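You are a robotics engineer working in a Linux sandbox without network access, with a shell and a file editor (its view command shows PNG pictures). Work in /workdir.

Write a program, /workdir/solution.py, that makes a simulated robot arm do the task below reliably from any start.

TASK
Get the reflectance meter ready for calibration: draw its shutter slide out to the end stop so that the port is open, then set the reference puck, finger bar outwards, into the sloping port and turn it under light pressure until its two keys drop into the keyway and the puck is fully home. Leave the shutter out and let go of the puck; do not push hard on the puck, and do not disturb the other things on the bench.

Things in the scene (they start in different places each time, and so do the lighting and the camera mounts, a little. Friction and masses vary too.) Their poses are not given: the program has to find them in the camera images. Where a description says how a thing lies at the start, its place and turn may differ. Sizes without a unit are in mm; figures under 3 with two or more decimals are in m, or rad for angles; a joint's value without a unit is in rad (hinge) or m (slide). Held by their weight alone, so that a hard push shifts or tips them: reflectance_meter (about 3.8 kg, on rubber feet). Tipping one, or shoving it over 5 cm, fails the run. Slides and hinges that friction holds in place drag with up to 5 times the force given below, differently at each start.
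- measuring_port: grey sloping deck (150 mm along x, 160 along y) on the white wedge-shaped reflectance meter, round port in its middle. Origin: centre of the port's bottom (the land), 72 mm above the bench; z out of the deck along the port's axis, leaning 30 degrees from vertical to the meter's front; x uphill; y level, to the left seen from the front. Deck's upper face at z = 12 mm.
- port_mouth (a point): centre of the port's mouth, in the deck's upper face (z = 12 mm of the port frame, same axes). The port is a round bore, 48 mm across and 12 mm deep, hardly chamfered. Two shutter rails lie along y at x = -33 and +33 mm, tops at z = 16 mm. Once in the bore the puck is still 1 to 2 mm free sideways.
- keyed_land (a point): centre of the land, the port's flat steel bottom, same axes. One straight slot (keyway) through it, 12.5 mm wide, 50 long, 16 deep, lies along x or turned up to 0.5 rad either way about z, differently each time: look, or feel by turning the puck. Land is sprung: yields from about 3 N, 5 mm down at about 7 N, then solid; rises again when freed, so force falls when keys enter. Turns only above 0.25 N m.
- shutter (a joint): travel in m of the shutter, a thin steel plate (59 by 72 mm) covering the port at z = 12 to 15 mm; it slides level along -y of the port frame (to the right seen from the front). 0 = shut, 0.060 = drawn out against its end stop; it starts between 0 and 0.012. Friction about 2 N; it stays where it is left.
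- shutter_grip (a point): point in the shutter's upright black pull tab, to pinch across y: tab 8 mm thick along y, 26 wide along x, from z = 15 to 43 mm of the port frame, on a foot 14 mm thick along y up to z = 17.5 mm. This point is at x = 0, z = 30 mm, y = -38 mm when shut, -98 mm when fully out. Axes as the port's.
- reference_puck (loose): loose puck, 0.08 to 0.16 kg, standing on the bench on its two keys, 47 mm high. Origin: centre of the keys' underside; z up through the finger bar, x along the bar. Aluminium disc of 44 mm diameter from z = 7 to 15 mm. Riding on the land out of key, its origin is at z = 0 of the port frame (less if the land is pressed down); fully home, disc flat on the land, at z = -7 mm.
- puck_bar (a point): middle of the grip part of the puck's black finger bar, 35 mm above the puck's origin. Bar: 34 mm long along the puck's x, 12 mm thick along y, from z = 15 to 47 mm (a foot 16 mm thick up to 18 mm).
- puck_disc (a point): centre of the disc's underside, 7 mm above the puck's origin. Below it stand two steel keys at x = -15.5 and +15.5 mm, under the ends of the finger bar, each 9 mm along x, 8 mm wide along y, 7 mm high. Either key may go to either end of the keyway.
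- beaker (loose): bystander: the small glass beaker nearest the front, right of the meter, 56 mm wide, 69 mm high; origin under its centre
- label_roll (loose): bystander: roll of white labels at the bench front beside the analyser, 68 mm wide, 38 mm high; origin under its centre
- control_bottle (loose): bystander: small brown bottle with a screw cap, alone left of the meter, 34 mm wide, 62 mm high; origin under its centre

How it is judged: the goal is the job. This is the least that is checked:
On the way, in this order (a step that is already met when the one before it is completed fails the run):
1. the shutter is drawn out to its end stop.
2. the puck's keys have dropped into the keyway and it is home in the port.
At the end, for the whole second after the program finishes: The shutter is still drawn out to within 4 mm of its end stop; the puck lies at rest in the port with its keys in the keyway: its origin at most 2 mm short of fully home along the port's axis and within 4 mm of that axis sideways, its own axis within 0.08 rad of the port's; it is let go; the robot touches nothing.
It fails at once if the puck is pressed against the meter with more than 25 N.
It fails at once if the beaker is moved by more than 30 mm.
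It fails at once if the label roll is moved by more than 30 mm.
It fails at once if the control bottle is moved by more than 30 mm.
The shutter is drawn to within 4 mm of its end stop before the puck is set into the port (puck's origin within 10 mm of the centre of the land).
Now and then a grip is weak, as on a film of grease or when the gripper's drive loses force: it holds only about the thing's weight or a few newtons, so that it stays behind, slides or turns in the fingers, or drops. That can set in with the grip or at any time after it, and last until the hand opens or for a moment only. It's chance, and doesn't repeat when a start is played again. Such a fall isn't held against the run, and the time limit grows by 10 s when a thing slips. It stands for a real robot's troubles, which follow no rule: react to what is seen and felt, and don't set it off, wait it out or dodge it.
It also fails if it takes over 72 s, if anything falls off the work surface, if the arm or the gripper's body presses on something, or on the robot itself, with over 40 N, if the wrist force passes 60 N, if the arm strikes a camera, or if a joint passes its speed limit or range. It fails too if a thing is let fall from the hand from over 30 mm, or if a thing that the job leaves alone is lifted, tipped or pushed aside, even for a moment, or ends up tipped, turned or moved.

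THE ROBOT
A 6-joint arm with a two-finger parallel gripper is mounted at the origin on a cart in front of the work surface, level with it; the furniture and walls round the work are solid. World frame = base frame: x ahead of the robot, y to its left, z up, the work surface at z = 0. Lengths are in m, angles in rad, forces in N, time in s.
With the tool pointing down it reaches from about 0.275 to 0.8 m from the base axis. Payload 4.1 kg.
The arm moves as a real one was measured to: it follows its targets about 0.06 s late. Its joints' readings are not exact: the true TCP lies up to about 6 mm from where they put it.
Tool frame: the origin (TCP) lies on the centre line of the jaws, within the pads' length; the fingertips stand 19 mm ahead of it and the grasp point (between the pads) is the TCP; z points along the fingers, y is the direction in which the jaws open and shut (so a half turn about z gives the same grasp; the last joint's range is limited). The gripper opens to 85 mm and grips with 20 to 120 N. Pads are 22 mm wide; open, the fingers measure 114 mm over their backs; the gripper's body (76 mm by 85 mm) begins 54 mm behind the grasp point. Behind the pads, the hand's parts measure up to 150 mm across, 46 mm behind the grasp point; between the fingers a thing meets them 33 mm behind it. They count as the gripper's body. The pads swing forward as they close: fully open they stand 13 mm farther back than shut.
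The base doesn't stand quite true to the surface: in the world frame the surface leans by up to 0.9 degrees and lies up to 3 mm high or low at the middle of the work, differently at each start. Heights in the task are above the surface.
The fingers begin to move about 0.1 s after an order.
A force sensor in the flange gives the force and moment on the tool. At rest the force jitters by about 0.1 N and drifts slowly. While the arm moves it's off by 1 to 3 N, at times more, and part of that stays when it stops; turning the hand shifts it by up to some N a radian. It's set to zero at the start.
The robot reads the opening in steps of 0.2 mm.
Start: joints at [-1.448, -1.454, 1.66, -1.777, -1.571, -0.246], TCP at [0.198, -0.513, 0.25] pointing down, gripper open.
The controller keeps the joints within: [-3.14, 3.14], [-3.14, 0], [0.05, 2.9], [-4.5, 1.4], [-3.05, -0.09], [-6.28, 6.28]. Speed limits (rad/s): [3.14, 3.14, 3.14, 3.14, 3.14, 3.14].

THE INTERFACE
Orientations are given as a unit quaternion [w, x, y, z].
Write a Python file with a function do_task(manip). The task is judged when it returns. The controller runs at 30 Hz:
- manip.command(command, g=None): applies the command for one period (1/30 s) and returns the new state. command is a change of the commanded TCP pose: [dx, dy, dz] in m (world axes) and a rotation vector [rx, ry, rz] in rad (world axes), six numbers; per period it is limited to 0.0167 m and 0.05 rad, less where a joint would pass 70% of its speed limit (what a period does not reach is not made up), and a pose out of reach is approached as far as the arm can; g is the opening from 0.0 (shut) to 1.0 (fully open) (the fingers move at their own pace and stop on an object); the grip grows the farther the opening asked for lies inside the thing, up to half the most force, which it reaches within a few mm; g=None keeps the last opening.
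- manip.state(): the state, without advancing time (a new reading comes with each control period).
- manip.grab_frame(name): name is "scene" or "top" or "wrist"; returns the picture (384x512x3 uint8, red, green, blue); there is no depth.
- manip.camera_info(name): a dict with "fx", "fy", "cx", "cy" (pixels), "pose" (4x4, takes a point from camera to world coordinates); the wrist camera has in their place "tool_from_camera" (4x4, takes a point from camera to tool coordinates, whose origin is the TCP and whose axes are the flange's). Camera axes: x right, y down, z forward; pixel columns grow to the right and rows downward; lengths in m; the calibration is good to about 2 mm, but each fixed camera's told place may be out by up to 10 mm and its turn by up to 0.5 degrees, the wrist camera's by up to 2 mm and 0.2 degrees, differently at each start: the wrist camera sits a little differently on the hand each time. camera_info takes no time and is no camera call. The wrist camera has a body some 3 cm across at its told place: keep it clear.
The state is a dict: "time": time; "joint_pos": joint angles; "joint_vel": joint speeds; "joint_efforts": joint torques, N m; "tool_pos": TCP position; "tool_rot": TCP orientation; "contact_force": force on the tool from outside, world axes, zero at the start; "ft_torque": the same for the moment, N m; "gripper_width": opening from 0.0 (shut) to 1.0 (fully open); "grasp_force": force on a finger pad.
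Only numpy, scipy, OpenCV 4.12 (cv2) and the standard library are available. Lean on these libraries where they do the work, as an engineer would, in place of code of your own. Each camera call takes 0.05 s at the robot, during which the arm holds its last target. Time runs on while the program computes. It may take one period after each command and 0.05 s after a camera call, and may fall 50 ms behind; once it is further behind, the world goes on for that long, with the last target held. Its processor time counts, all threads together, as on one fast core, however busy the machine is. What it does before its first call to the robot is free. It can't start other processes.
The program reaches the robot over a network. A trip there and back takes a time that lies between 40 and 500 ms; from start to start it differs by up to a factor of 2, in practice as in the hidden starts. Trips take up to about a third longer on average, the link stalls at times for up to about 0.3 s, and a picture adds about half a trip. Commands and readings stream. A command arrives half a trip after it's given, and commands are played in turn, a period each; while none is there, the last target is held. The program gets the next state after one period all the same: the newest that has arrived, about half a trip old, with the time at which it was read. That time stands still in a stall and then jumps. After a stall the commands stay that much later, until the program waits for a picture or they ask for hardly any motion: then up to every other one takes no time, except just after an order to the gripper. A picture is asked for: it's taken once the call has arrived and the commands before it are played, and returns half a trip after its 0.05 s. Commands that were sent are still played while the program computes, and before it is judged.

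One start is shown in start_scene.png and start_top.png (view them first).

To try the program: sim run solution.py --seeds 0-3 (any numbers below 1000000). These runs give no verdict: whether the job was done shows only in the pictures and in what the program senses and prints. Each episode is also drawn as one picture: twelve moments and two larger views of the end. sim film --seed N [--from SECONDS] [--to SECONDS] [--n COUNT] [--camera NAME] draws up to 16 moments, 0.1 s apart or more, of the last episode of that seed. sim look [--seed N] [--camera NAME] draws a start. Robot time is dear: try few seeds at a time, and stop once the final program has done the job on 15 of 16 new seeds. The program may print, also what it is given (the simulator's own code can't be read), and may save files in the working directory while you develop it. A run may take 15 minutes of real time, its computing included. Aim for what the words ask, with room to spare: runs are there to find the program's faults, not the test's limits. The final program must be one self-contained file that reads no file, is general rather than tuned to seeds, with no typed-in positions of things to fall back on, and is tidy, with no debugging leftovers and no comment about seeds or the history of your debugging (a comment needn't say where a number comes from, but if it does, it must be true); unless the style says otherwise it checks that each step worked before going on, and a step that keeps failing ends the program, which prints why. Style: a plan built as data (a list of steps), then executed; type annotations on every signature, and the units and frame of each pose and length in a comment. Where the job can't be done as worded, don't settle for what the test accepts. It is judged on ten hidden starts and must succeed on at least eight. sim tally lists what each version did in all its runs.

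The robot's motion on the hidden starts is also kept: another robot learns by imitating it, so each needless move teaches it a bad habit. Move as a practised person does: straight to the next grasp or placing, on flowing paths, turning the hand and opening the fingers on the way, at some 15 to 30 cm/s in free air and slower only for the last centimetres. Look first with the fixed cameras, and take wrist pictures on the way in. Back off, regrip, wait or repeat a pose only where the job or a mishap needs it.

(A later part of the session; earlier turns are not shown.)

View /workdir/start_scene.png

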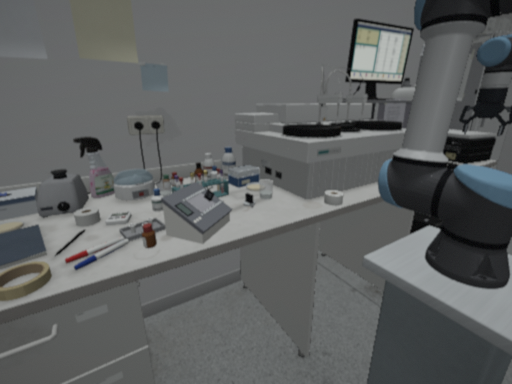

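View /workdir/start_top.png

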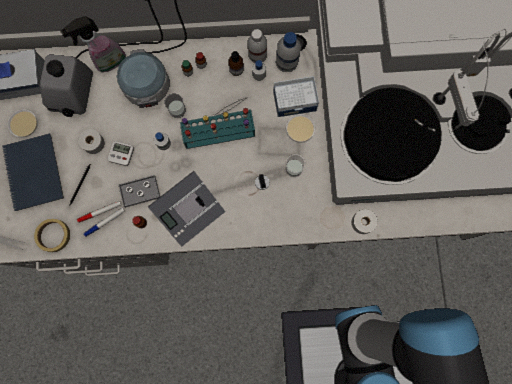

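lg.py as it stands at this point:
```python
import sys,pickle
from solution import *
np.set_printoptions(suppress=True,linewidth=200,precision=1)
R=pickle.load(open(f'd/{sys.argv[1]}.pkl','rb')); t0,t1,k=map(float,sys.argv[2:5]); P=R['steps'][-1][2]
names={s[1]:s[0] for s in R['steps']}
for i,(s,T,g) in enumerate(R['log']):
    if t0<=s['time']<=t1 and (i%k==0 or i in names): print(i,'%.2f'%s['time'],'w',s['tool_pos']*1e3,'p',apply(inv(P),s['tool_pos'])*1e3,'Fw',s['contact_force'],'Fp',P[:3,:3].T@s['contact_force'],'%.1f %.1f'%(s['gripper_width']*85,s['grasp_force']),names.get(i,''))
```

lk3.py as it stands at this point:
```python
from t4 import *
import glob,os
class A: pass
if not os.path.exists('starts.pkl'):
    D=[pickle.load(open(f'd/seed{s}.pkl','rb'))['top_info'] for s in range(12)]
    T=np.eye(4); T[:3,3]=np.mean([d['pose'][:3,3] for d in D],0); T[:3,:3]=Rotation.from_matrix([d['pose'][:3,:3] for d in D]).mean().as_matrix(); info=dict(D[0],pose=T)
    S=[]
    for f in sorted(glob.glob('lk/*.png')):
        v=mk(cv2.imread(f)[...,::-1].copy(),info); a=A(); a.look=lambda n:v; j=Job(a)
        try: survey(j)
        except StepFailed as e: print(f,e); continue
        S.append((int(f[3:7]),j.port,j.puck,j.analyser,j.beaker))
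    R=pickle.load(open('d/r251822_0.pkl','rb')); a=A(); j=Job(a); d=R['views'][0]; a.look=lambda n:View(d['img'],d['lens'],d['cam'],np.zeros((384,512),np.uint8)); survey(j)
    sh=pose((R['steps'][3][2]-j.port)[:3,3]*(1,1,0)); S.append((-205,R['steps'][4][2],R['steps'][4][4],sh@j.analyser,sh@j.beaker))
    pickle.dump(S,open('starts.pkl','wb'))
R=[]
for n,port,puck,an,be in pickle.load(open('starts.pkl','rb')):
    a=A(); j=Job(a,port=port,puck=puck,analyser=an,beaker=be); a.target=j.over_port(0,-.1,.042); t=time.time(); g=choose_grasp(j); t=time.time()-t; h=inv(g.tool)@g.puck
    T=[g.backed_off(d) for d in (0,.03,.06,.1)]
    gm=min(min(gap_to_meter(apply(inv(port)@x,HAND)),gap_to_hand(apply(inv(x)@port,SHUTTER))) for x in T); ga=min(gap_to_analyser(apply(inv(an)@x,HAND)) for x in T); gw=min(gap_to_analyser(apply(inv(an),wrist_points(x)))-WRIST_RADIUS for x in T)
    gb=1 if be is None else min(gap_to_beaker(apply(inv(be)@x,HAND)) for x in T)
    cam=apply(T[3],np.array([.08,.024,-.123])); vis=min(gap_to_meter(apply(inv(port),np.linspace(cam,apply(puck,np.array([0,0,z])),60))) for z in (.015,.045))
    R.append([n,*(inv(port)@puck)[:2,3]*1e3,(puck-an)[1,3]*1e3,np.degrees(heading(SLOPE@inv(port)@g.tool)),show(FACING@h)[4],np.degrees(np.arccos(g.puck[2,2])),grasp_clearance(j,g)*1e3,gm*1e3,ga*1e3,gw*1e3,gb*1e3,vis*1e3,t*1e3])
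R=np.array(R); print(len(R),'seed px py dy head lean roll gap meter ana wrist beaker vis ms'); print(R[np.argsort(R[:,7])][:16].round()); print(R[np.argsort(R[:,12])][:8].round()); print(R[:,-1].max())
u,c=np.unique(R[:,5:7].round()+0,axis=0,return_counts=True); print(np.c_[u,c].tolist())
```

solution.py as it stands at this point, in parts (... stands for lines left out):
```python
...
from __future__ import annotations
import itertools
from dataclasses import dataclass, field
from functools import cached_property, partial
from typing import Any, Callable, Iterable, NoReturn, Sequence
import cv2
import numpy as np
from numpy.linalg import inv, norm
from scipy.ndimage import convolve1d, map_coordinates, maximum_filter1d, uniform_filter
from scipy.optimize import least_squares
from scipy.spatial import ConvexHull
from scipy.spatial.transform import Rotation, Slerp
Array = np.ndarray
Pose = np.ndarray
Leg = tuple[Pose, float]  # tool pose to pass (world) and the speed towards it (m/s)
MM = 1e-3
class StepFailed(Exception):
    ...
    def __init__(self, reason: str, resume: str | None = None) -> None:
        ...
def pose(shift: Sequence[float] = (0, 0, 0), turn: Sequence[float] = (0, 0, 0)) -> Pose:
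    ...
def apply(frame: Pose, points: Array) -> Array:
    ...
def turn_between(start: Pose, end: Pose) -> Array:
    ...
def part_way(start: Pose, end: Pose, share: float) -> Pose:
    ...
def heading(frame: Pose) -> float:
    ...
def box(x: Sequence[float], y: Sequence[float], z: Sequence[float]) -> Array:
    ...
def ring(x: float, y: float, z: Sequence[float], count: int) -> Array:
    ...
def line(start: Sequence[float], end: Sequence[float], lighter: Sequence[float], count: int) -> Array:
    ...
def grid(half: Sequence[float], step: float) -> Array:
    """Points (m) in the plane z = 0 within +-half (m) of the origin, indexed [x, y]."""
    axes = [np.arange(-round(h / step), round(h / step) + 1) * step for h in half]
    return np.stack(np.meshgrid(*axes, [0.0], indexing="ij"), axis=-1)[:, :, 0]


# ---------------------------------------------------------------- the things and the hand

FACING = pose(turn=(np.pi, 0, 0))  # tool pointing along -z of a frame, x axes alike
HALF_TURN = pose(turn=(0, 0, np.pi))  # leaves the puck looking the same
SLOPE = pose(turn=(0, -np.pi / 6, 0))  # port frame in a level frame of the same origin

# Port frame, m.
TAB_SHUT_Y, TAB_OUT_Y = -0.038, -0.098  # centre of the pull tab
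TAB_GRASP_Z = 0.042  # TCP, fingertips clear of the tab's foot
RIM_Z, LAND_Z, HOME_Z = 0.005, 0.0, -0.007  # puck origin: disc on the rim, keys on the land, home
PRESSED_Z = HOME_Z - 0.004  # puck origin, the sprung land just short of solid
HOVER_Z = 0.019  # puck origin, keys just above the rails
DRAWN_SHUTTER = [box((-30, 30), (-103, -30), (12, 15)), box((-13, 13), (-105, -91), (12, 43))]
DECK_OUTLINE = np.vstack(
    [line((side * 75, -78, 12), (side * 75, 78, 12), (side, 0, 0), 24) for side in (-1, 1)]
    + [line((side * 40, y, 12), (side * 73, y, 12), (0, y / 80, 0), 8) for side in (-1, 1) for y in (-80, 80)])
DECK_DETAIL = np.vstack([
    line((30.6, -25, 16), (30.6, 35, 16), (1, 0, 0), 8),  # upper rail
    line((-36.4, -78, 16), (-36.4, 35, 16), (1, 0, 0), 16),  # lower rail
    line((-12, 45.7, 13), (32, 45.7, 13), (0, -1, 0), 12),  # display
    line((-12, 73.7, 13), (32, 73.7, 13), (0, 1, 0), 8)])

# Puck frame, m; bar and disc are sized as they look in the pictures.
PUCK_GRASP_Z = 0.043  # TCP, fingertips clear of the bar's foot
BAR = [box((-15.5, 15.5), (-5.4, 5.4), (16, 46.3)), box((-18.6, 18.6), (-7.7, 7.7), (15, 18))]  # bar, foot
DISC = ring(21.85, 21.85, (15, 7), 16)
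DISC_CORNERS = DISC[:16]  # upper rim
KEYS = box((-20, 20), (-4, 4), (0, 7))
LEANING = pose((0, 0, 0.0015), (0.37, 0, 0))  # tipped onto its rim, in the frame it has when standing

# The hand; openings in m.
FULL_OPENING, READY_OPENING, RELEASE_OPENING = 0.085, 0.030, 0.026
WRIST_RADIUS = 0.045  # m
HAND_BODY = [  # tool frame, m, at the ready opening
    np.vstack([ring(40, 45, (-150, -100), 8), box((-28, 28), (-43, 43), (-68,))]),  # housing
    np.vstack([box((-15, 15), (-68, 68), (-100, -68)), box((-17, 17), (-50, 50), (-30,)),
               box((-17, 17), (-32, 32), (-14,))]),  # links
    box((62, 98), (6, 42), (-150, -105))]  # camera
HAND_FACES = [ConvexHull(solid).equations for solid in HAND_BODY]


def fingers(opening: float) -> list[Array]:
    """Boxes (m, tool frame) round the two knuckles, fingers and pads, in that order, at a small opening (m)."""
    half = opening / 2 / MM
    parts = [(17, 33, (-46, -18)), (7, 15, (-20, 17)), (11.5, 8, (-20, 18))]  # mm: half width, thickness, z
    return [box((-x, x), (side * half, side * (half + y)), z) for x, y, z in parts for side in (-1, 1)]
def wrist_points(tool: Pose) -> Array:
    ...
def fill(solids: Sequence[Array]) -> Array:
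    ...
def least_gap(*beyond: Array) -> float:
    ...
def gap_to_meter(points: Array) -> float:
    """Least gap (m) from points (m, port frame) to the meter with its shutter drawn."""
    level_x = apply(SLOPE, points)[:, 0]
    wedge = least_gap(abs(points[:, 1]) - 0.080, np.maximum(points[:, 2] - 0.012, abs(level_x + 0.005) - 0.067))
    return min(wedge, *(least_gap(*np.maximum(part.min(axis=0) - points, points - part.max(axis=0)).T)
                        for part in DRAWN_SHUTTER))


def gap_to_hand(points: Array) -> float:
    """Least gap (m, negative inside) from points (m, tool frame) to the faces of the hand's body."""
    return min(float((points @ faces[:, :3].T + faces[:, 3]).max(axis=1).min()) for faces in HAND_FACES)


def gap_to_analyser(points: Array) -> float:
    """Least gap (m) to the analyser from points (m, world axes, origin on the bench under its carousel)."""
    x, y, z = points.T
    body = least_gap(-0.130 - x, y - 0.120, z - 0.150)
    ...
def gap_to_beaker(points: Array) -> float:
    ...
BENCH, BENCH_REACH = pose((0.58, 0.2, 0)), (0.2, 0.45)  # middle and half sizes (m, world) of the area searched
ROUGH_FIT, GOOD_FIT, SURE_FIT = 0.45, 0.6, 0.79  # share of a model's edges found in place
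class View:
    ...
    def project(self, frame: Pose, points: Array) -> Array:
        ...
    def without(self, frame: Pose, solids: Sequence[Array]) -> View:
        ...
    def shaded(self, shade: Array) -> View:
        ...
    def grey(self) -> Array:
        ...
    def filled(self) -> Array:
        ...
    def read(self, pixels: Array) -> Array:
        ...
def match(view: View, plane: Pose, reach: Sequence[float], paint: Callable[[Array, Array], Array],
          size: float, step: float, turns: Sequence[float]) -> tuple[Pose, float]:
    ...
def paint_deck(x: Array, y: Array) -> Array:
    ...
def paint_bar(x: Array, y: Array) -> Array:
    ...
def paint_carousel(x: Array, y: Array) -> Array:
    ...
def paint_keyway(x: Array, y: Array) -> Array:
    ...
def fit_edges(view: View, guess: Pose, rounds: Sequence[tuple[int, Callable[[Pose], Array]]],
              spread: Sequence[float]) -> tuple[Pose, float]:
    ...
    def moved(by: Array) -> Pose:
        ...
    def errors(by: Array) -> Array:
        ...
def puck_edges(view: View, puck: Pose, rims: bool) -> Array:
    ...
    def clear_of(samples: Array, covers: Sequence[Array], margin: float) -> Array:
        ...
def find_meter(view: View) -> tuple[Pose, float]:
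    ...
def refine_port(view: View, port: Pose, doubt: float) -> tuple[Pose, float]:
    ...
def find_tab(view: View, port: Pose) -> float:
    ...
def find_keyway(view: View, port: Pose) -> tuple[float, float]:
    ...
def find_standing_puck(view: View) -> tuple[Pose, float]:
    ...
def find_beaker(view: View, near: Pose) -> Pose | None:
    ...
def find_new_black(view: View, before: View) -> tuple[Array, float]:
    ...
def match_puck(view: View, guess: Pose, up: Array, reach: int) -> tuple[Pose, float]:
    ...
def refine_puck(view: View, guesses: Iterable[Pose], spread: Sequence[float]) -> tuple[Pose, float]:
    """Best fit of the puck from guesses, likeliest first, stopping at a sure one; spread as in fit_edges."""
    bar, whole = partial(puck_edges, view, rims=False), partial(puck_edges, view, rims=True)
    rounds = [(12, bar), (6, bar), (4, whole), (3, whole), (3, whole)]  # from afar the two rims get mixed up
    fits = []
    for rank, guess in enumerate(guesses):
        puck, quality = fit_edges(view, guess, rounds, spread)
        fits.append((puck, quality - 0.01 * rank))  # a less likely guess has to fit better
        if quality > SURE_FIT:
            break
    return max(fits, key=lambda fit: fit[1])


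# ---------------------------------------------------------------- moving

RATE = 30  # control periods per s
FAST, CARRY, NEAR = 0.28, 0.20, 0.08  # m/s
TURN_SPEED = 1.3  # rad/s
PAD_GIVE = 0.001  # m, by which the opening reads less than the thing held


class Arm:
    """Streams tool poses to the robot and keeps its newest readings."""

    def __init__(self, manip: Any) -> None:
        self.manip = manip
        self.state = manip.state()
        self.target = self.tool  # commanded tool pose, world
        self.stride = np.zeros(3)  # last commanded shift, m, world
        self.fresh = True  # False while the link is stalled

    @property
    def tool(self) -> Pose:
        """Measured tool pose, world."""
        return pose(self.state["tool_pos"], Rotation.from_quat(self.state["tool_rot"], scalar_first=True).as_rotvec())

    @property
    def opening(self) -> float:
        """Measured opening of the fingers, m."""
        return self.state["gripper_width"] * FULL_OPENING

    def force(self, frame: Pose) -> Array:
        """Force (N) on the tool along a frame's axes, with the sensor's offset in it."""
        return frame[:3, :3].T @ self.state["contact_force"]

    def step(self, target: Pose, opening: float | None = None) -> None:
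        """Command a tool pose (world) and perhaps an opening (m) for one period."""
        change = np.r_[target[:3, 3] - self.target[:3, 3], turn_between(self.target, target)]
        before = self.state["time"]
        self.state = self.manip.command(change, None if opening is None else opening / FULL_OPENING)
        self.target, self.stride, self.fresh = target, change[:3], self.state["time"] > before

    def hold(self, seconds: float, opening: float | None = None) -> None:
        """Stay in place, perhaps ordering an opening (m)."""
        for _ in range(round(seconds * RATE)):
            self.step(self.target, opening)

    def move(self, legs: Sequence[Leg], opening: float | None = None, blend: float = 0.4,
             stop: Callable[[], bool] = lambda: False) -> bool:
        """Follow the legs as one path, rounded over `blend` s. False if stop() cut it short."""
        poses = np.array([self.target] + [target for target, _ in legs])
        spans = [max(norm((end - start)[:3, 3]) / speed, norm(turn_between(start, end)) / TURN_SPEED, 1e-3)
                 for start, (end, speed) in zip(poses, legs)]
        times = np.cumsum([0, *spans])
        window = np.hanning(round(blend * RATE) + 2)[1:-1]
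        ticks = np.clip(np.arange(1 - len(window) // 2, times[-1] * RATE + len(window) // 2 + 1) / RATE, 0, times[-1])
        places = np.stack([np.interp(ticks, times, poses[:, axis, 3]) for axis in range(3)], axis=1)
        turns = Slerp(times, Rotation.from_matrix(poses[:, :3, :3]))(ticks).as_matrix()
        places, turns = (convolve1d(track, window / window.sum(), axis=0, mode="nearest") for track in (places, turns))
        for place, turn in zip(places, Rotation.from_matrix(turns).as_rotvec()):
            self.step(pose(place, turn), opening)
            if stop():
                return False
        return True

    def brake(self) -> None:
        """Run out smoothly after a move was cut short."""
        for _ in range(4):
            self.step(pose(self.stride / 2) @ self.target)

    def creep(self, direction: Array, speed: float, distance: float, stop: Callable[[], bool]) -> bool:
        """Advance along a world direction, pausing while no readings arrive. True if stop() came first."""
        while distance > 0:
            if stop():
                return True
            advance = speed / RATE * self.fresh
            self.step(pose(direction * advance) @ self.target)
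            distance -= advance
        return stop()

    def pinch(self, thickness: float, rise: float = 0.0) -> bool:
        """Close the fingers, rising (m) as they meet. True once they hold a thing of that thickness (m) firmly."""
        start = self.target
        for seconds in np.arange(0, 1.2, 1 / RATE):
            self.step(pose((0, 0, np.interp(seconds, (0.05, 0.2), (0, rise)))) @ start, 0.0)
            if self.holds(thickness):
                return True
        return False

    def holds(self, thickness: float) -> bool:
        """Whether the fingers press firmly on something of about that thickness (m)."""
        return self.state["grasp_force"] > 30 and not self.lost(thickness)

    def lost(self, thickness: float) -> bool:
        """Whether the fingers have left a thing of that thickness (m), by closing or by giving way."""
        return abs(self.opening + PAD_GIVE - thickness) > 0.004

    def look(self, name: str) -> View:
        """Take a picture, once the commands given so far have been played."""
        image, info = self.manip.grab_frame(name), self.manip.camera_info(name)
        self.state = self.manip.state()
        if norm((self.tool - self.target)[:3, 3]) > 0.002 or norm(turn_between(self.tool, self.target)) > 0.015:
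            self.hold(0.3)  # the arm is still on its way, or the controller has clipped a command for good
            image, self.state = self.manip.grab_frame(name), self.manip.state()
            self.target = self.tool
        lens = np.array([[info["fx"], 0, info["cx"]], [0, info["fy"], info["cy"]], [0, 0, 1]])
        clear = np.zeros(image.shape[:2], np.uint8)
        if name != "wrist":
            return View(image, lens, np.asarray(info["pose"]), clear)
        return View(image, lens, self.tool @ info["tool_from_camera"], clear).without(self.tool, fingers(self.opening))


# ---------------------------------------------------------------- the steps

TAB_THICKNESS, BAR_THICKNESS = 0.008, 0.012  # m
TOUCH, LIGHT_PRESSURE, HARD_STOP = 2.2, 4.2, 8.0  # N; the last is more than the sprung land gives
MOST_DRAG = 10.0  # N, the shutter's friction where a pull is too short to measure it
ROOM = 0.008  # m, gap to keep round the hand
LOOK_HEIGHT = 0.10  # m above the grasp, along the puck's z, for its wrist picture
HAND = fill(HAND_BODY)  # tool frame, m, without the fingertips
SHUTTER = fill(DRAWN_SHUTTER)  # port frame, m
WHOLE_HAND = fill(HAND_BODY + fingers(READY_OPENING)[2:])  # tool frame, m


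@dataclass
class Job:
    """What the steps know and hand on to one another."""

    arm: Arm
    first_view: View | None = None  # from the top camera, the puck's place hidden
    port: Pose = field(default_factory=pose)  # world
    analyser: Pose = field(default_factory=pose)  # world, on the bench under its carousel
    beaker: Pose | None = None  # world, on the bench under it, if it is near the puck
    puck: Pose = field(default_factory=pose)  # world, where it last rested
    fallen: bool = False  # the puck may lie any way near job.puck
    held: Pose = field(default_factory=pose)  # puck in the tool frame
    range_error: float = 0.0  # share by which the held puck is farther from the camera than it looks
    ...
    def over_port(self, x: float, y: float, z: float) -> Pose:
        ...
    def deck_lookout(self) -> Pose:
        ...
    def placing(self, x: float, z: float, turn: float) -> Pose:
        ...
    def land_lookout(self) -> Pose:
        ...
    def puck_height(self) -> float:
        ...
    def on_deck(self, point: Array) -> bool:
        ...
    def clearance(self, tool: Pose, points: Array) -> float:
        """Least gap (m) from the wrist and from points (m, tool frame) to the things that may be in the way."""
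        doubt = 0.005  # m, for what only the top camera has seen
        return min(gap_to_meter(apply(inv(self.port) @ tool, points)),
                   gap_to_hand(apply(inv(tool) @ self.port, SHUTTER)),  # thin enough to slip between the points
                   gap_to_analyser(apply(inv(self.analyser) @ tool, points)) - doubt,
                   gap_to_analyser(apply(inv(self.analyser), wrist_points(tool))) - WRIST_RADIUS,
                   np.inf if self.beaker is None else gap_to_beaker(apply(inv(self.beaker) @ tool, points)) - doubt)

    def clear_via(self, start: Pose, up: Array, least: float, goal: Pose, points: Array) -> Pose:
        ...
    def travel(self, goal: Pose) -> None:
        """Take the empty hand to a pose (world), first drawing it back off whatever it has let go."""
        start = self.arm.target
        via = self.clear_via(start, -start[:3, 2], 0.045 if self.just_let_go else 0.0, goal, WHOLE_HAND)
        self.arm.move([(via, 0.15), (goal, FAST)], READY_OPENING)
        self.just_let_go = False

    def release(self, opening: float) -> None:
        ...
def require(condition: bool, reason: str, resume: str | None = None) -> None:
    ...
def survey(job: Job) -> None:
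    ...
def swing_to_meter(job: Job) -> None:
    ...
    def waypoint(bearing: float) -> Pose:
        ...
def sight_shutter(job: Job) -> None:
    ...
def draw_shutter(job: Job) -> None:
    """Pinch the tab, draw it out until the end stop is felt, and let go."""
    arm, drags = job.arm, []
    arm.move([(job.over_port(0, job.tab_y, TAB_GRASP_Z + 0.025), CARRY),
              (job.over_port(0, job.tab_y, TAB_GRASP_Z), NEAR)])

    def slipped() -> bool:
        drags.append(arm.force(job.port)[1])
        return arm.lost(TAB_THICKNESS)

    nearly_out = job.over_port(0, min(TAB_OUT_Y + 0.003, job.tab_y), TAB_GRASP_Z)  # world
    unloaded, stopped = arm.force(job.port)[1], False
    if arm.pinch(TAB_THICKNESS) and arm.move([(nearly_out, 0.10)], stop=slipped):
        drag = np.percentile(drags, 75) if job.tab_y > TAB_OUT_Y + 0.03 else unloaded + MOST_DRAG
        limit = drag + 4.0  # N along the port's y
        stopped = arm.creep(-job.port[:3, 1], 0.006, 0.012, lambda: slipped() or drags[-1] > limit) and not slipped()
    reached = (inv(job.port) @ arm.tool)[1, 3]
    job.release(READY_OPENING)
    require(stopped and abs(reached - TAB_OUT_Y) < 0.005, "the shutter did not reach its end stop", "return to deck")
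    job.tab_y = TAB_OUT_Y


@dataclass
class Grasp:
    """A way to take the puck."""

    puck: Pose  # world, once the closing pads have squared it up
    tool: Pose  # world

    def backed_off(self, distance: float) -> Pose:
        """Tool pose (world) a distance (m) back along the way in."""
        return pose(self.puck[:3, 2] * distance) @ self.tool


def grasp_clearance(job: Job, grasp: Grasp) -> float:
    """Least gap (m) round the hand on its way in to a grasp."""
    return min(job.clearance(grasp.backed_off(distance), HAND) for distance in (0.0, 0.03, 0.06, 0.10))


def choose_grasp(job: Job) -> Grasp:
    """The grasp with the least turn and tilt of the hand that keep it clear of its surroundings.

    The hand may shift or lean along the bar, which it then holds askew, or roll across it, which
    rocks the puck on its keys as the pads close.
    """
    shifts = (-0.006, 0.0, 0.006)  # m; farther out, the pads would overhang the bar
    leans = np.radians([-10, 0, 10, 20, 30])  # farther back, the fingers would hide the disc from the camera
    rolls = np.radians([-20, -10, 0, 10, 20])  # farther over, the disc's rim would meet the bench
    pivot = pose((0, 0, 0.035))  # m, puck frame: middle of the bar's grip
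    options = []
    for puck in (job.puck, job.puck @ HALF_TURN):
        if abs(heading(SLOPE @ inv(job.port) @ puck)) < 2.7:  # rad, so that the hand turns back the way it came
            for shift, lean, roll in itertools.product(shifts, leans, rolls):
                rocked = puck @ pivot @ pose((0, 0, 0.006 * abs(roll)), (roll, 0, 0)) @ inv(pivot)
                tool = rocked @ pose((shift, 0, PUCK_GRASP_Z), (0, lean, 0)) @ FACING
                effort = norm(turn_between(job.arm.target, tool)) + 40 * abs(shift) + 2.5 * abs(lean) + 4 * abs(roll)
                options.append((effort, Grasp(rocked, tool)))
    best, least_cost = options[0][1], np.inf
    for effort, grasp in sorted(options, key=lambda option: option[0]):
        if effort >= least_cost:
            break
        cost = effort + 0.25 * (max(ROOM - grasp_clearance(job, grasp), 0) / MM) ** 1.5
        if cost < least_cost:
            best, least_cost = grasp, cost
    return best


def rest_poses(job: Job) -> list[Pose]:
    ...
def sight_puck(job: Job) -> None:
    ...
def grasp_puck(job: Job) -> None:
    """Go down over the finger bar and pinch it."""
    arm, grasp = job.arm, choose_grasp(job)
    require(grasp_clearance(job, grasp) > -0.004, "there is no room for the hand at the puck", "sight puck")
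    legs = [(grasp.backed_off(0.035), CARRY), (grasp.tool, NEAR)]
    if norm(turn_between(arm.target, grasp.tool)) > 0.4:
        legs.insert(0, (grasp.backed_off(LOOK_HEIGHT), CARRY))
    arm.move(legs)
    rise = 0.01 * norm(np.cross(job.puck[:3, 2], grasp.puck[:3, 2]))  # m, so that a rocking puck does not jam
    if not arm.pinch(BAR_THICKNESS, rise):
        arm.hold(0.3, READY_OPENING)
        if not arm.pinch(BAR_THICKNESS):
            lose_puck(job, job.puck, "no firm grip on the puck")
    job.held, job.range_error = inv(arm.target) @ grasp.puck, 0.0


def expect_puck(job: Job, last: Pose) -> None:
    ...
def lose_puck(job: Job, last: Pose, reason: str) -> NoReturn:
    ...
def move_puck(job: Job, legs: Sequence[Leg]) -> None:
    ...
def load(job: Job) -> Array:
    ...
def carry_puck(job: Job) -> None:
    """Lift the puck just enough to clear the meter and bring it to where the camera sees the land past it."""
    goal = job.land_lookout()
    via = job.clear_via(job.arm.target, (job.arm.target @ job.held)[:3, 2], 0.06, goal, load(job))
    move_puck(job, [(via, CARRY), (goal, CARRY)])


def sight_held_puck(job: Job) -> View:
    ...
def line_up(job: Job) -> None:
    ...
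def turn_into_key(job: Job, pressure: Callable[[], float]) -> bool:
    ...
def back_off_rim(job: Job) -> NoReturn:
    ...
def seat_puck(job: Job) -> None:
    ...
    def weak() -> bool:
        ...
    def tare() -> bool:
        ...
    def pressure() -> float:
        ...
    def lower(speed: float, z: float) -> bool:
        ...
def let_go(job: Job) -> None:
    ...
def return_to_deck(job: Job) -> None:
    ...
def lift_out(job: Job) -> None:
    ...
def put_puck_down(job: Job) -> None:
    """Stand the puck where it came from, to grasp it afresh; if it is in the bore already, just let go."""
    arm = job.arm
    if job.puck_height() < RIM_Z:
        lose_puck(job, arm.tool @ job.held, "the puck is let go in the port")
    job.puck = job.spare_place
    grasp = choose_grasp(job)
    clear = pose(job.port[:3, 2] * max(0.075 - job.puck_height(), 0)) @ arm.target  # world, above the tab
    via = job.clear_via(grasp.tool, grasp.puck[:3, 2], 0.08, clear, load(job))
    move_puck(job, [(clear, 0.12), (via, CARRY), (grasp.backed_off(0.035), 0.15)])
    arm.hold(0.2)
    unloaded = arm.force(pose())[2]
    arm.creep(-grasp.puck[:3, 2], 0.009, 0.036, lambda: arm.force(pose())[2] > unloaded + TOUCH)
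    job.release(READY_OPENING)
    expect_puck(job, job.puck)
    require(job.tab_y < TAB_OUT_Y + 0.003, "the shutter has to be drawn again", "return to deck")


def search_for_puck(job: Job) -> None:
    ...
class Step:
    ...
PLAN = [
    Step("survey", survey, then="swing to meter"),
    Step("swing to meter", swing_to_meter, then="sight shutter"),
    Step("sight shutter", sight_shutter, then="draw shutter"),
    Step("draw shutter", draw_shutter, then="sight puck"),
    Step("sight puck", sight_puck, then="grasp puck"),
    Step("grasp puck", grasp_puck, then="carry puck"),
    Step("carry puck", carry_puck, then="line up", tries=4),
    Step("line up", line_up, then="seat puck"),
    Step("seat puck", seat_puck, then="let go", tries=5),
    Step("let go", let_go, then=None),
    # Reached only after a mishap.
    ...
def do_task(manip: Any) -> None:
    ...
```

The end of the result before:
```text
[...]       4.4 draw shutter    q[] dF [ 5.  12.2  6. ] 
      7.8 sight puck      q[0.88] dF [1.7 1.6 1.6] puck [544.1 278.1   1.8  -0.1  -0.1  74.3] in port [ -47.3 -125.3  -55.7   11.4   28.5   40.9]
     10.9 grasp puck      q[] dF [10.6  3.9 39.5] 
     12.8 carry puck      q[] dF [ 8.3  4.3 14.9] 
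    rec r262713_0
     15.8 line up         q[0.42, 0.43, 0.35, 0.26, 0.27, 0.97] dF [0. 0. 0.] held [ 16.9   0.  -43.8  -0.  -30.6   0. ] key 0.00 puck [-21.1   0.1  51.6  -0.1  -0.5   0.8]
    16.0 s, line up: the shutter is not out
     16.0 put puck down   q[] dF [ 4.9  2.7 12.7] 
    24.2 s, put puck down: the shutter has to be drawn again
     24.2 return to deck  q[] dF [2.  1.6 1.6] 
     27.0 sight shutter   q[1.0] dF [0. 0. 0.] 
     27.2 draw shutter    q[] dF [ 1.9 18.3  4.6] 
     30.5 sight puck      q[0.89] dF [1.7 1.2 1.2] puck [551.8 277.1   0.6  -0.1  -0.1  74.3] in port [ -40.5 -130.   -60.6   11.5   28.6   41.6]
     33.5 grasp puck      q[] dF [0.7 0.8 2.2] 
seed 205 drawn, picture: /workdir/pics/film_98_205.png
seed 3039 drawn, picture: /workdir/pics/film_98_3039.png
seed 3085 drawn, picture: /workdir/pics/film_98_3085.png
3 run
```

```bash
cd /workdir && python lg.py r262713_0 12.2 13.7 1 | cut -c1-120; sim film --seed 3085 --from 11.6 --to 13.8 --n 12 --camera wrist
```

View /workdir/pics/film_98_3085.png

```text
329 12.22 w [539.3 273.2  55.8] p [ -24.2 -127.8   -7.2] Fw [ 0.4 -0.3  0.1] Fp [ 0.3 -0.5  0. ] 30.0 0.0 
330 12.26 w [539.7 273.1  53.4] p [ -25.1 -128.1   -9.4] Fw [ 0.1 -0.8  0.5] Fp [ 0.  -0.7  0.6] 30.0 0.0 
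331 12.29 w [540.  273.   51.2] p [ -26.  -128.4  -11.3] Fw [ 0.3 -0.4  0.8] Fp [ 0.5 -0.5  0.7] 30.0 0.0 
332 12.32 w [540.3 272.9  49.4] p [ -26.8 -128.6  -13. ] Fw [ 0.1 -0.8  0.1] Fp [-0.2 -0.8  0.3] 30.0 0.0 
333 12.36 w [540.5 272.8  47.9] p [ -27.4 -128.8  -14.4] Fw [ 0.2 -0.4  0.3] Fp [ 0.1 -0.5  0.3] 30.0 0.0 
334 12.39 w [540.8 272.8  47. ] p [ -27.7 -128.9  -15.3] Fw [ 0.5 -0.5 -0.3] Fp [-0.  -0.6 -0.3] 30.0 0.0 
335 12.43 w [540.8 272.7  46.2] p [ -28.1 -129.   -15.9] Fw [ 0.3 -0.6 -0.3] Fp [-0.2 -0.6 -0.3] 30.0 0.0 
336 12.46 w [540.9 272.7  45.8] p [ -28.2 -129.1  -16.3] Fw [ 0.3 -0.8  0.2] Fp [-0.1 -0.8  0.3] 30.0 0.0 
337 12.49 w [540.9 272.7  45.6] p [ -28.3 -129.1  -16.5] Fw [ 0.  -0.5  0.3] Fp [-0.1 -0.5  0.4] 30.0 0.0 
338 12.53 w [541.  272.7  45.6] p [ -28.3 -129.1  -16.6] Fw [ 0.5 -0.8  0.3] Fp [ 0.2 -0.9  0.3] 30.0 0.0 
339 12.56 w [541.  272.7  45.6] p [ -28.2 -129.1  -16.5] Fw [ 0.2 -0.5  0.2] Fp [ 0.1 -0.5  0.2] 30.0 0.0 
340 12.58 w [541.  272.7  45.7] p [ -28.2 -129.1  -16.5] Fw [ 0.3 -0.6  0.4] Fp [ 0.2 -0.6  0.4] 30.0 0.0 
341 12.62 w [541.  272.7  45.7] p [ -28.2 -129.1  -16.5] Fw [ 0.6 -0.7  0.2] Fp [ 0.2 -0.9  0.1] 30.0 0.0 
342 12.66 w [541.  272.7  45.8] p [ -28.2 -129.1  -16.4] Fw [ 0.5 -0.6  0.1] Fp [ 0.1 -0.8  0. ] 27.6 0.0 
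343 12.69 w [541.  272.7  46. ] p [ -28.1 -129.1  -16.2] Fw [ 0.5 -0.7  0.3] Fp [ 0.2 -0.9  0.2] 22.9 0.0 
344 12.72 w [541.  272.7  46.3] p [ -27.9 -129.1  -15.9] Fw [ 0.6 -0.5  0.3] Fp [ 0.4 -0.7  0.2] 18.0 0.0 
345 12.76 w [541.  272.7  46.7] p [ -27.7 -129.1  -15.6] Fw [-0.9  0.6  0.5] Fp [-0.1  1.   0.7] 13.1 8.2 
346 12.79 w [541.  272.7  47.1] p [ -27.5 -129.1  -15.3] Fw [-0.9  0.3 -1.3] Fp [-1.2  0.7 -0.9] 10.5 63.1 
347 12.82 w [541.  272.7  47.3] p [ -27.4 -129.1  -15.1] Fw [ 0.3 -0.3 -0.6] Fp [-0.2 -0.4 -0.6] 10.5 63.1 carry puck
348 12.86 w [541.  272.7  47.4] p [ -27.4 -129.1  -15. ] Fw [ 0.4 -0.6 -0.7] Fp [-0.4 -0.7 -0.7] 10.5 63.1 
349 12.89 w [541.  272.7  47.4] p [ -27.4 -129.1  -15. ] Fw [ 0.3 -0.7 -1. ] Fp [-0.6 -0.7 -0.8] 10.5 63.1 
350 12.93 w [540.9 272.7  47.3] p [ -27.4 -129.1  -15.1] Fw [ 0.3 -0.4 -0.8] Fp [-0.3 -0.5 -0.7] 10.5 63.1 
351 12.96 w [541.  272.7  47.4] p [ -27.4 -129.1  -15. ] Fw [ 0.3 -0.6 -1.2] Fp [-0.7 -0.6 -1. ] 10.5 63.1 
352 12.99 w [540.9 272.7  47.5] p [ -27.4 -129.   -14.9] Fw [ 0.3 -0.3 -1.6] Fp [-0.7 -0.4 -1.4] 10.5 63.1 
353 13.03 w [540.8 272.8  47.9] p [ -27.3 -128.9  -14.5] Fw [ 0.5 -0.6 -2. ] Fp [-0.9 -0.7 -1.7] 10.5 63.1 
354 13.06 w [540.6 272.8  48.8] p [ -26.9 -128.8  -13.6] Fw [ 0.5 -0.7 -2.1] Fp [-1.  -0.8 -1.9] 10.5 63.1 
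355 13.09 w [540.2 272.8  50.4] p [ -26.4 -128.6  -12.1] Fw [ 0.  -0.8 -2.1] Fp [-1.4 -0.7 -1.6] 10.5 63.1 
356 13.12 w [539.7 272.9  52.9] p [ -25.4 -128.3   -9.7] Fw [-0.4 -1.  -1.9] Fp [-1.7 -0.6 -1.2] 10.5 63.1 
357 13.16 w [539.1 273.1  56.5] p [ -24.  -127.8   -6.4] Fw [-0.1 -0.6 -2.4] Fp [-1.6 -0.4 -1.9] 10.5 63.1 
358 13.19 w [538.3 273.3  61. ] p [ -22.2 -127.3   -2.3] Fw [-0.3 -0.6 -2.4] Fp [-1.7 -0.3 -1.8] 10.5 63.1 
359 13.22 w [537.4 273.6  66.3] p [ -20.1 -126.5    2.6] Fw [ 0.5 -0.1 -2.5] Fp [-0.9 -0.3 -2.4] 10.5 63.1 
360 13.26 w [536.4 273.8  72.3] p [ -17.7 -125.8    8.2] Fw [ 0.5  0.8 -1.9] Fp [-0.3  0.5 -2.1] 10.5 63.1 
361 13.29 w [535.4 274.2  78.7] p [ -15.1 -125.    14. ] Fw [ 0.7  0.9 -2.3] Fp [-0.3  0.4 -2.5] 10.5 63.1 
362 13.32 w [534.3 274.5  85.3] p [ -12.4 -124.1   20.1] Fw [ 0.5  0.  -1.9] Fp [-0.6 -0.2 -1.9] 10.5 63.1 
363 13.36 w [533.2 274.8  91.9] p [  -9.7 -123.3   26.2] Fw [ 0.2 -0.3 -1.8] Fp [-0.9 -0.4 -1.6] 10.5 63.3 
364 13.39 w [532.1 275.1  98.5] p [  -7.1 -122.5   32.4] Fw [ 0.2 -0.9 -1.7] Fp [-1.1 -0.8 -1.3] 10.5 63.1 
365 13.43 w [531.  275.5 105.2] p [  -4.4 -121.6   38.5] Fw [ 0.7 -1.1 -0.9] Fp [-0.4 -1.3 -0.8] 10.5 63.1 
366 13.46 w [529.9 275.8 111.8] p [  -1.8 -120.8   44.6] Fw [ 3.1 -3.6 -1.3] Fp [-0.  -4.7 -1.5] 10.5 63.3 
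367 13.49 w [528.4 275.9 117.6] p [   0.1 -119.9   50.2] Fw [  0.2   0.3 -17.7] Fp [ -8.6   0.2 -15.5] 10.5 61.4 
368 13.53 w [526.9 276.2 123.7] p [   2.3 -118.9   56. ] Fw [-0.2 -0.5 -1.7] Fp [-1.2 -0.3 -1.2] 10.5 63.2 
369 13.56 w [526.3 276.6 130.9] p [   5.6 -118.2   62.4] Fw [ 1.9 -3.3 -0.6] Fp [-0.4 -3.8 -0.4] 10.5 63.3 
370 13.59 w [525.4 276.8 137.8] p [   8.5 -117.6   68.7] Fw [ 1.9 -2.1 -1.2] Fp [-0.2 -2.7 -1.3] 10.5 63.3 
371 13.62 w [524.4 277.2 144.5] p [  11.3 -116.8   74.9] Fw [ 1.6 -2.2 -1.9] Fp [-0.8 -2.7 -1.7] 10.5 63.3 
372 13.66 w [523.2 277.5 151. ] p [  13.9 -115.9   80.9] Fw [ 1.5 -2.8 -1.9] Fp [-1.1 -3.2 -1.6] 10.5 63.3 
373 13.69 w [522.1 277.9 157.5] p [  16.5 -114.9   86.9] Fw [-0.  -0.1 -1.5] Fp [-0.8 -0.  -1.3] 10.5 63.2 
picture: /workdir/pics/part_8_3085.png
```

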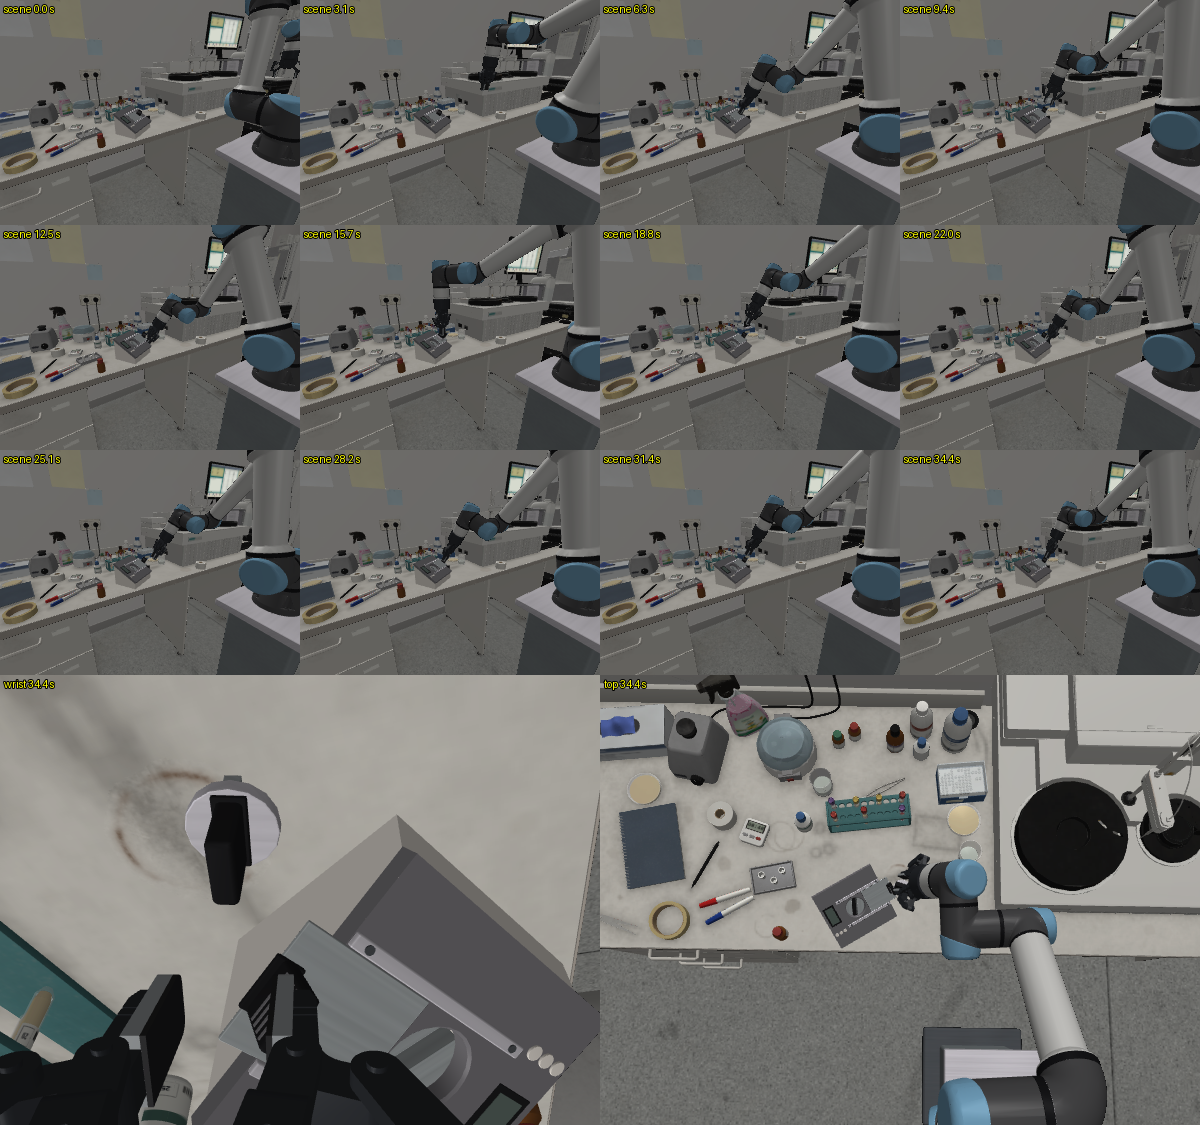

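```bash
cd /workdir && python - <<'E'
s=open('solution.py').read()
def rep(a,b):
    global s
    assert s.count(a)==1,a
    s=s.replace(a,b)
rep('''HAND_FACES = [ConvexHull(solid).equations for solid in HAND_BODY]
''','')
rep('''def gap_to_hand(points: Array) -> float:
    """Least gap (m, negative inside) from points (m, tool frame) to the faces of the hand's body."""
    return min(float((points @ faces[:, :3].T + faces[:, 3]).max(axis=1).min()) for faces in HAND_FACES)
''','''def gap_to_hulls(points: Array, hulls: Sequence[ConvexHull]) -> float:
    """Least gap (m, negative inside) from points (m) to the faces of convex hulls in the same frame."""
    return min(float((hull.equations[:, :3] @ points.T + hull.equations[:, 3:]).max(axis=0).min()) for hull in hulls)
''')
rep('''HAND = fill(HAND_BODY)  # tool frame, m, without the fingertips
SHUTTER = fill(DRAWN_SHUTTER)  # port frame, m
WHOLE_HAND = fill(HAND_BODY + fingers(READY_OPENING)[2:])  # tool frame, m
''','''HAND_PARTS = HAND_BODY + fingers(READY_OPENING)[2:]  # tool frame, m, as are the next two
HAND, HAND_HULLS = fill(HAND_PARTS), [ConvexHull(part) for part in HAND_PARTS]
SHUTTER = fill(DRAWN_SHUTTER)  # port frame, m
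''')
s=s.replace('WHOLE_HAND','HAND')
rep("gap_to_hand(apply(inv(tool) @ self.port, SHUTTER)),  # thin enough to slip between the points","gap_to_hulls(apply(inv(tool) @ self.port, SHUTTER), HAND_HULLS),  # thin: it fits between points")
rep('''    range_error: float''','''    way_out: Array | None = None  # unit vector, world, along which the grasped puck is lifted
    range_error: float''')
rep('''    tool: Pose  # world

    def backed_off''','''    tool: Pose  # world
    way: Array  # unit vector, world: the hand comes in against it and leaves along it

    def backed_off''')
rep("pose(self.puck[:3, 2] * distance) @ self.tool","pose(self.way * distance) @ self.tool")
rep('''def grasp_clearance(job: Job, grasp: Grasp) -> float:
    """Least gap (m) round the hand on its way in to a grasp."""
    return min(job.clearance(grasp.backed_off(distance), HAND) for distance in (0.0, 0.03, 0.06, 0.10))
''','''def grasp_clearance(job: Job, grasp: Grasp, enough: float = -np.inf) -> float:
    """Least gap (m) round the hand and puck at a grasp and on its way, or the first one under `enough` (m)."""
    points = np.vstack([HAND, apply(inv(grasp.tool) @ grasp.puck, DISC)])
    gap = job.clearance(grasp.tool, HAND)
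    for distance in np.linspace(0.12, 0.03, 7):
        if gap < enough:
            break
        gap = min(gap, job.clearance(grasp.backed_off(distance), points))
    return gap
''')
rep('''                options.append((effort, Grasp(rocked, tool)))
    best, least_cost = options[0][1], np.inf
    for effort, grasp in sorted(options, key=lambda option: option[0]):
        if effort >= least_cost:
            break
        cost = effort + 0.25 * (max(ROOM - grasp_clearance(job, grasp), 0) / MM) ** 1.5
        if cost < least_cost:
            best, least_cost = grasp, cost
    return best
''','''                options.append((effort, Grasp(rocked, tool, -tool[:3, 2])))
                if lean:
                    options.append((effort + 0.05, Grasp(rocked, tool, rocked[:3, 2])))
    best, least_cost, price = options[0][1], np.inf, 600.0  # price: effort that each m of lacking room is worth
    for effort, grasp in sorted(options, key=lambda option: option[0]):
        if effort >= least_cost:
            break
        gap = grasp_clearance(job, grasp, enough=ROOM - (least_cost - effort) / price)
        cost = effort + price * max(ROOM - gap, 0)
        if cost < least_cost:
            best, least_cost = grasp, cost
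    return best
''')
rep("    job.held, job.range_error = inv(arm.target) @ grasp.puck, 0.0","    job.held, job.way_out, job.range_error = inv(arm.target) @ grasp.puck, grasp.way, 0.0")
rep("job.clear_via(job.arm.target, (job.arm.target @ job.held)[:3, 2], 0.06,","job.clear_via(job.arm.target, job.way_out, 0.06,")
rep("job.clear_via(grasp.tool, grasp.puck[:3, 2], 0.08,","job.clear_via(grasp.tool, grasp.way, 0.08,")
rep("arm.creep(-grasp.puck[:3, 2], 0.009","arm.creep(-grasp.way, 0.009")
rep("LOOK_HEIGHT = 0.10  # m above the grasp, along the puck's z, for its wrist picture","LOOK_HEIGHT = 0.10  # m back from the grasp, for the puck's wrist picture")
open('solution.py','w').write(s)
s=open('lk3.py').read()
s=s.replace("gap_to_hand(apply(inv(x)@port,SHUTTER))","gap_to_hulls(apply(inv(x)@port,SHUTTER),HAND_HULLS)").replace("vis*1e3,t*1e3]","vis*1e3,np.degrees(np.arccos(min(1,-g.way@g.tool[:3,2]))),t*1e3]").replace('vis ms','vis way ms')
s=s.replace("R=[]\nfor n,port","S=pickle.load(open('starts.pkl','rb')); Q=pickle.load(open('d/r262713_0.pkl','rb'))['steps'][4]; e=[x for x in S if x[0]==3085][0]; S.append((-3085,Q[2],Q[4],pose((Q[2]-e[1])[:3,3]*(1,1,0))@e[3],None))\nR=[]\nfor n,port").replace("be in pickle.load(open('starts.pkl','rb')):","be in S:")
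open('lk3.py','w').write(s)
E
awk 'length>120' solution.py; python lk3.py
```

```text
202 seed px py dy head lean roll gap meter ana wrist beaker vis way ms
[[ 3039.   -19.  -138.   298.    36.     0.    20.    -0.     1.    64.    -0.    23.    49.     0.   225.]
 [  205.   -60.  -156.   205.   105.     0.     0.     1.     8.     6.    17.     6.    17.     0.   212.]
 [ -205.   -62.  -154.   204.   102.   -20.    20.     1.     2.     6.    11.    16.    26.     0.   226.]
 [-3085.   -47.  -125.   370.  -127.   -30.    20.     4.     4.    45.    49.  1000.    31.     0.   176.]
 [ 2048.  -111.  -123.   280.   -31.    -0.    10.     6.     6.    79.    16.    18.    38.     0.    94.]
 [ 3085.   -52.  -126.   365.  -134.   -30.    10.     6.     6.    38.    45.  1000.    31.     0.   181.]
 [ 2013.  -106.  -154.   257.   -40.    10.     0.     6.     6.    41.    15.    25.    72.     0.    60.]
 [ 2031.  -111.  -196.   210.    -6.    -0.    10.     7.    30.    12.    16.    15.    91.     0.    55.]
 [ 2040.  -141.  -235.   188.   -42.    10.    20.     7.    55.    12.    40.    63.   138.     0.   156.]
 [ 2063.  -103.  -144.   253.   -46.    10.    10.     7.    11.    12.    28.    32.    64.     0.    75.]
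 [ 3094.   -70.  -171.   204.    20.    10.    20.     7.     9.    12.    34.    27.    40.     0.    87.]
 [ 2078.  -241.  -153.   146.    12.    10.    10.     7.   118.    12.    42.  1000.   163.     0.    66.]
 [ 3088.  -115.  -141.   267.   -74.    -0.     0.     7.     9.    12.    63.  1000.    64.     0.    23.]
 [ 3079.  -260.  -148.   197.    11.   -10.     0.     8.   112.    13.    30.  1000.   147.     0.    39.]
 [ 3073.   -80.  -169.   258.    -5.    10.     0.     8.     8.    29.     9.    13.    70.     0.    23.]
 [ 3048.  -150.  -234.   277.    15.    -0.     0.     8.    93.    74.    19.    13.   146.     0.    10.]]
[[  205.   -60.  -156.   205.   105.     0.     0.     1.     8.     6.    17.     6.    17.     0.   212.]
 [ 2034.   -79.  -150.   352.    60.    -0.     0.    21.    21.   165.    27.  1000.    24.     0.    14.]
 [ -205.   -62.  -154.   204.   102.   -20.    20.     1.     2.     6.    11.    16.    26.     0.   226.]
 [-3085.   -47.  -125.   370.  -127.   -30.    20.     4.     4.    45.    49.  1000.    31.     0.   176.]
 [ 3085.   -52.  -126.   365.  -134.   -30.    10.     6.     6.    38.    45.  1000.    31.     0.   181.]
 [ 2020.  -140.    16.   393.   -15.     0.     0.    23.    23.   176.    69.  1000.    35.     0.    10.]
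 [ 2055.   -92.  -130.   352.   122.   -30.    20.     8.     8.    93.    21.    20.    36.     0.   221.]
 [ 2016.  -143.   -22.   371.    12.    -0.     0.    28.    28.   161.    56.  1000.    36.     0.     9.]]
254.26340103149414
[[-30.0, 0.0, 1.0], [-30.0, 10.0, 1.0], [-30.0, 20.0, 3.0], [-20.0, 0.0, 7.0], [-20.0, 10.0, 1.0], [-20.0, 20.0, 1.0], [-10.0, 0.0, 14.0], [-10.0, 10.0, 1.0], [-10.0, 20.0, 1.0], [0.0, 0.0, 140.0], [0.0, 10.0, 11.0], [0.0, 20.0, 7.0], [10.0, 0.0, 3.0], [10.0, 10.0, 7.0], [10.0, 20.0, 4.0]]
```

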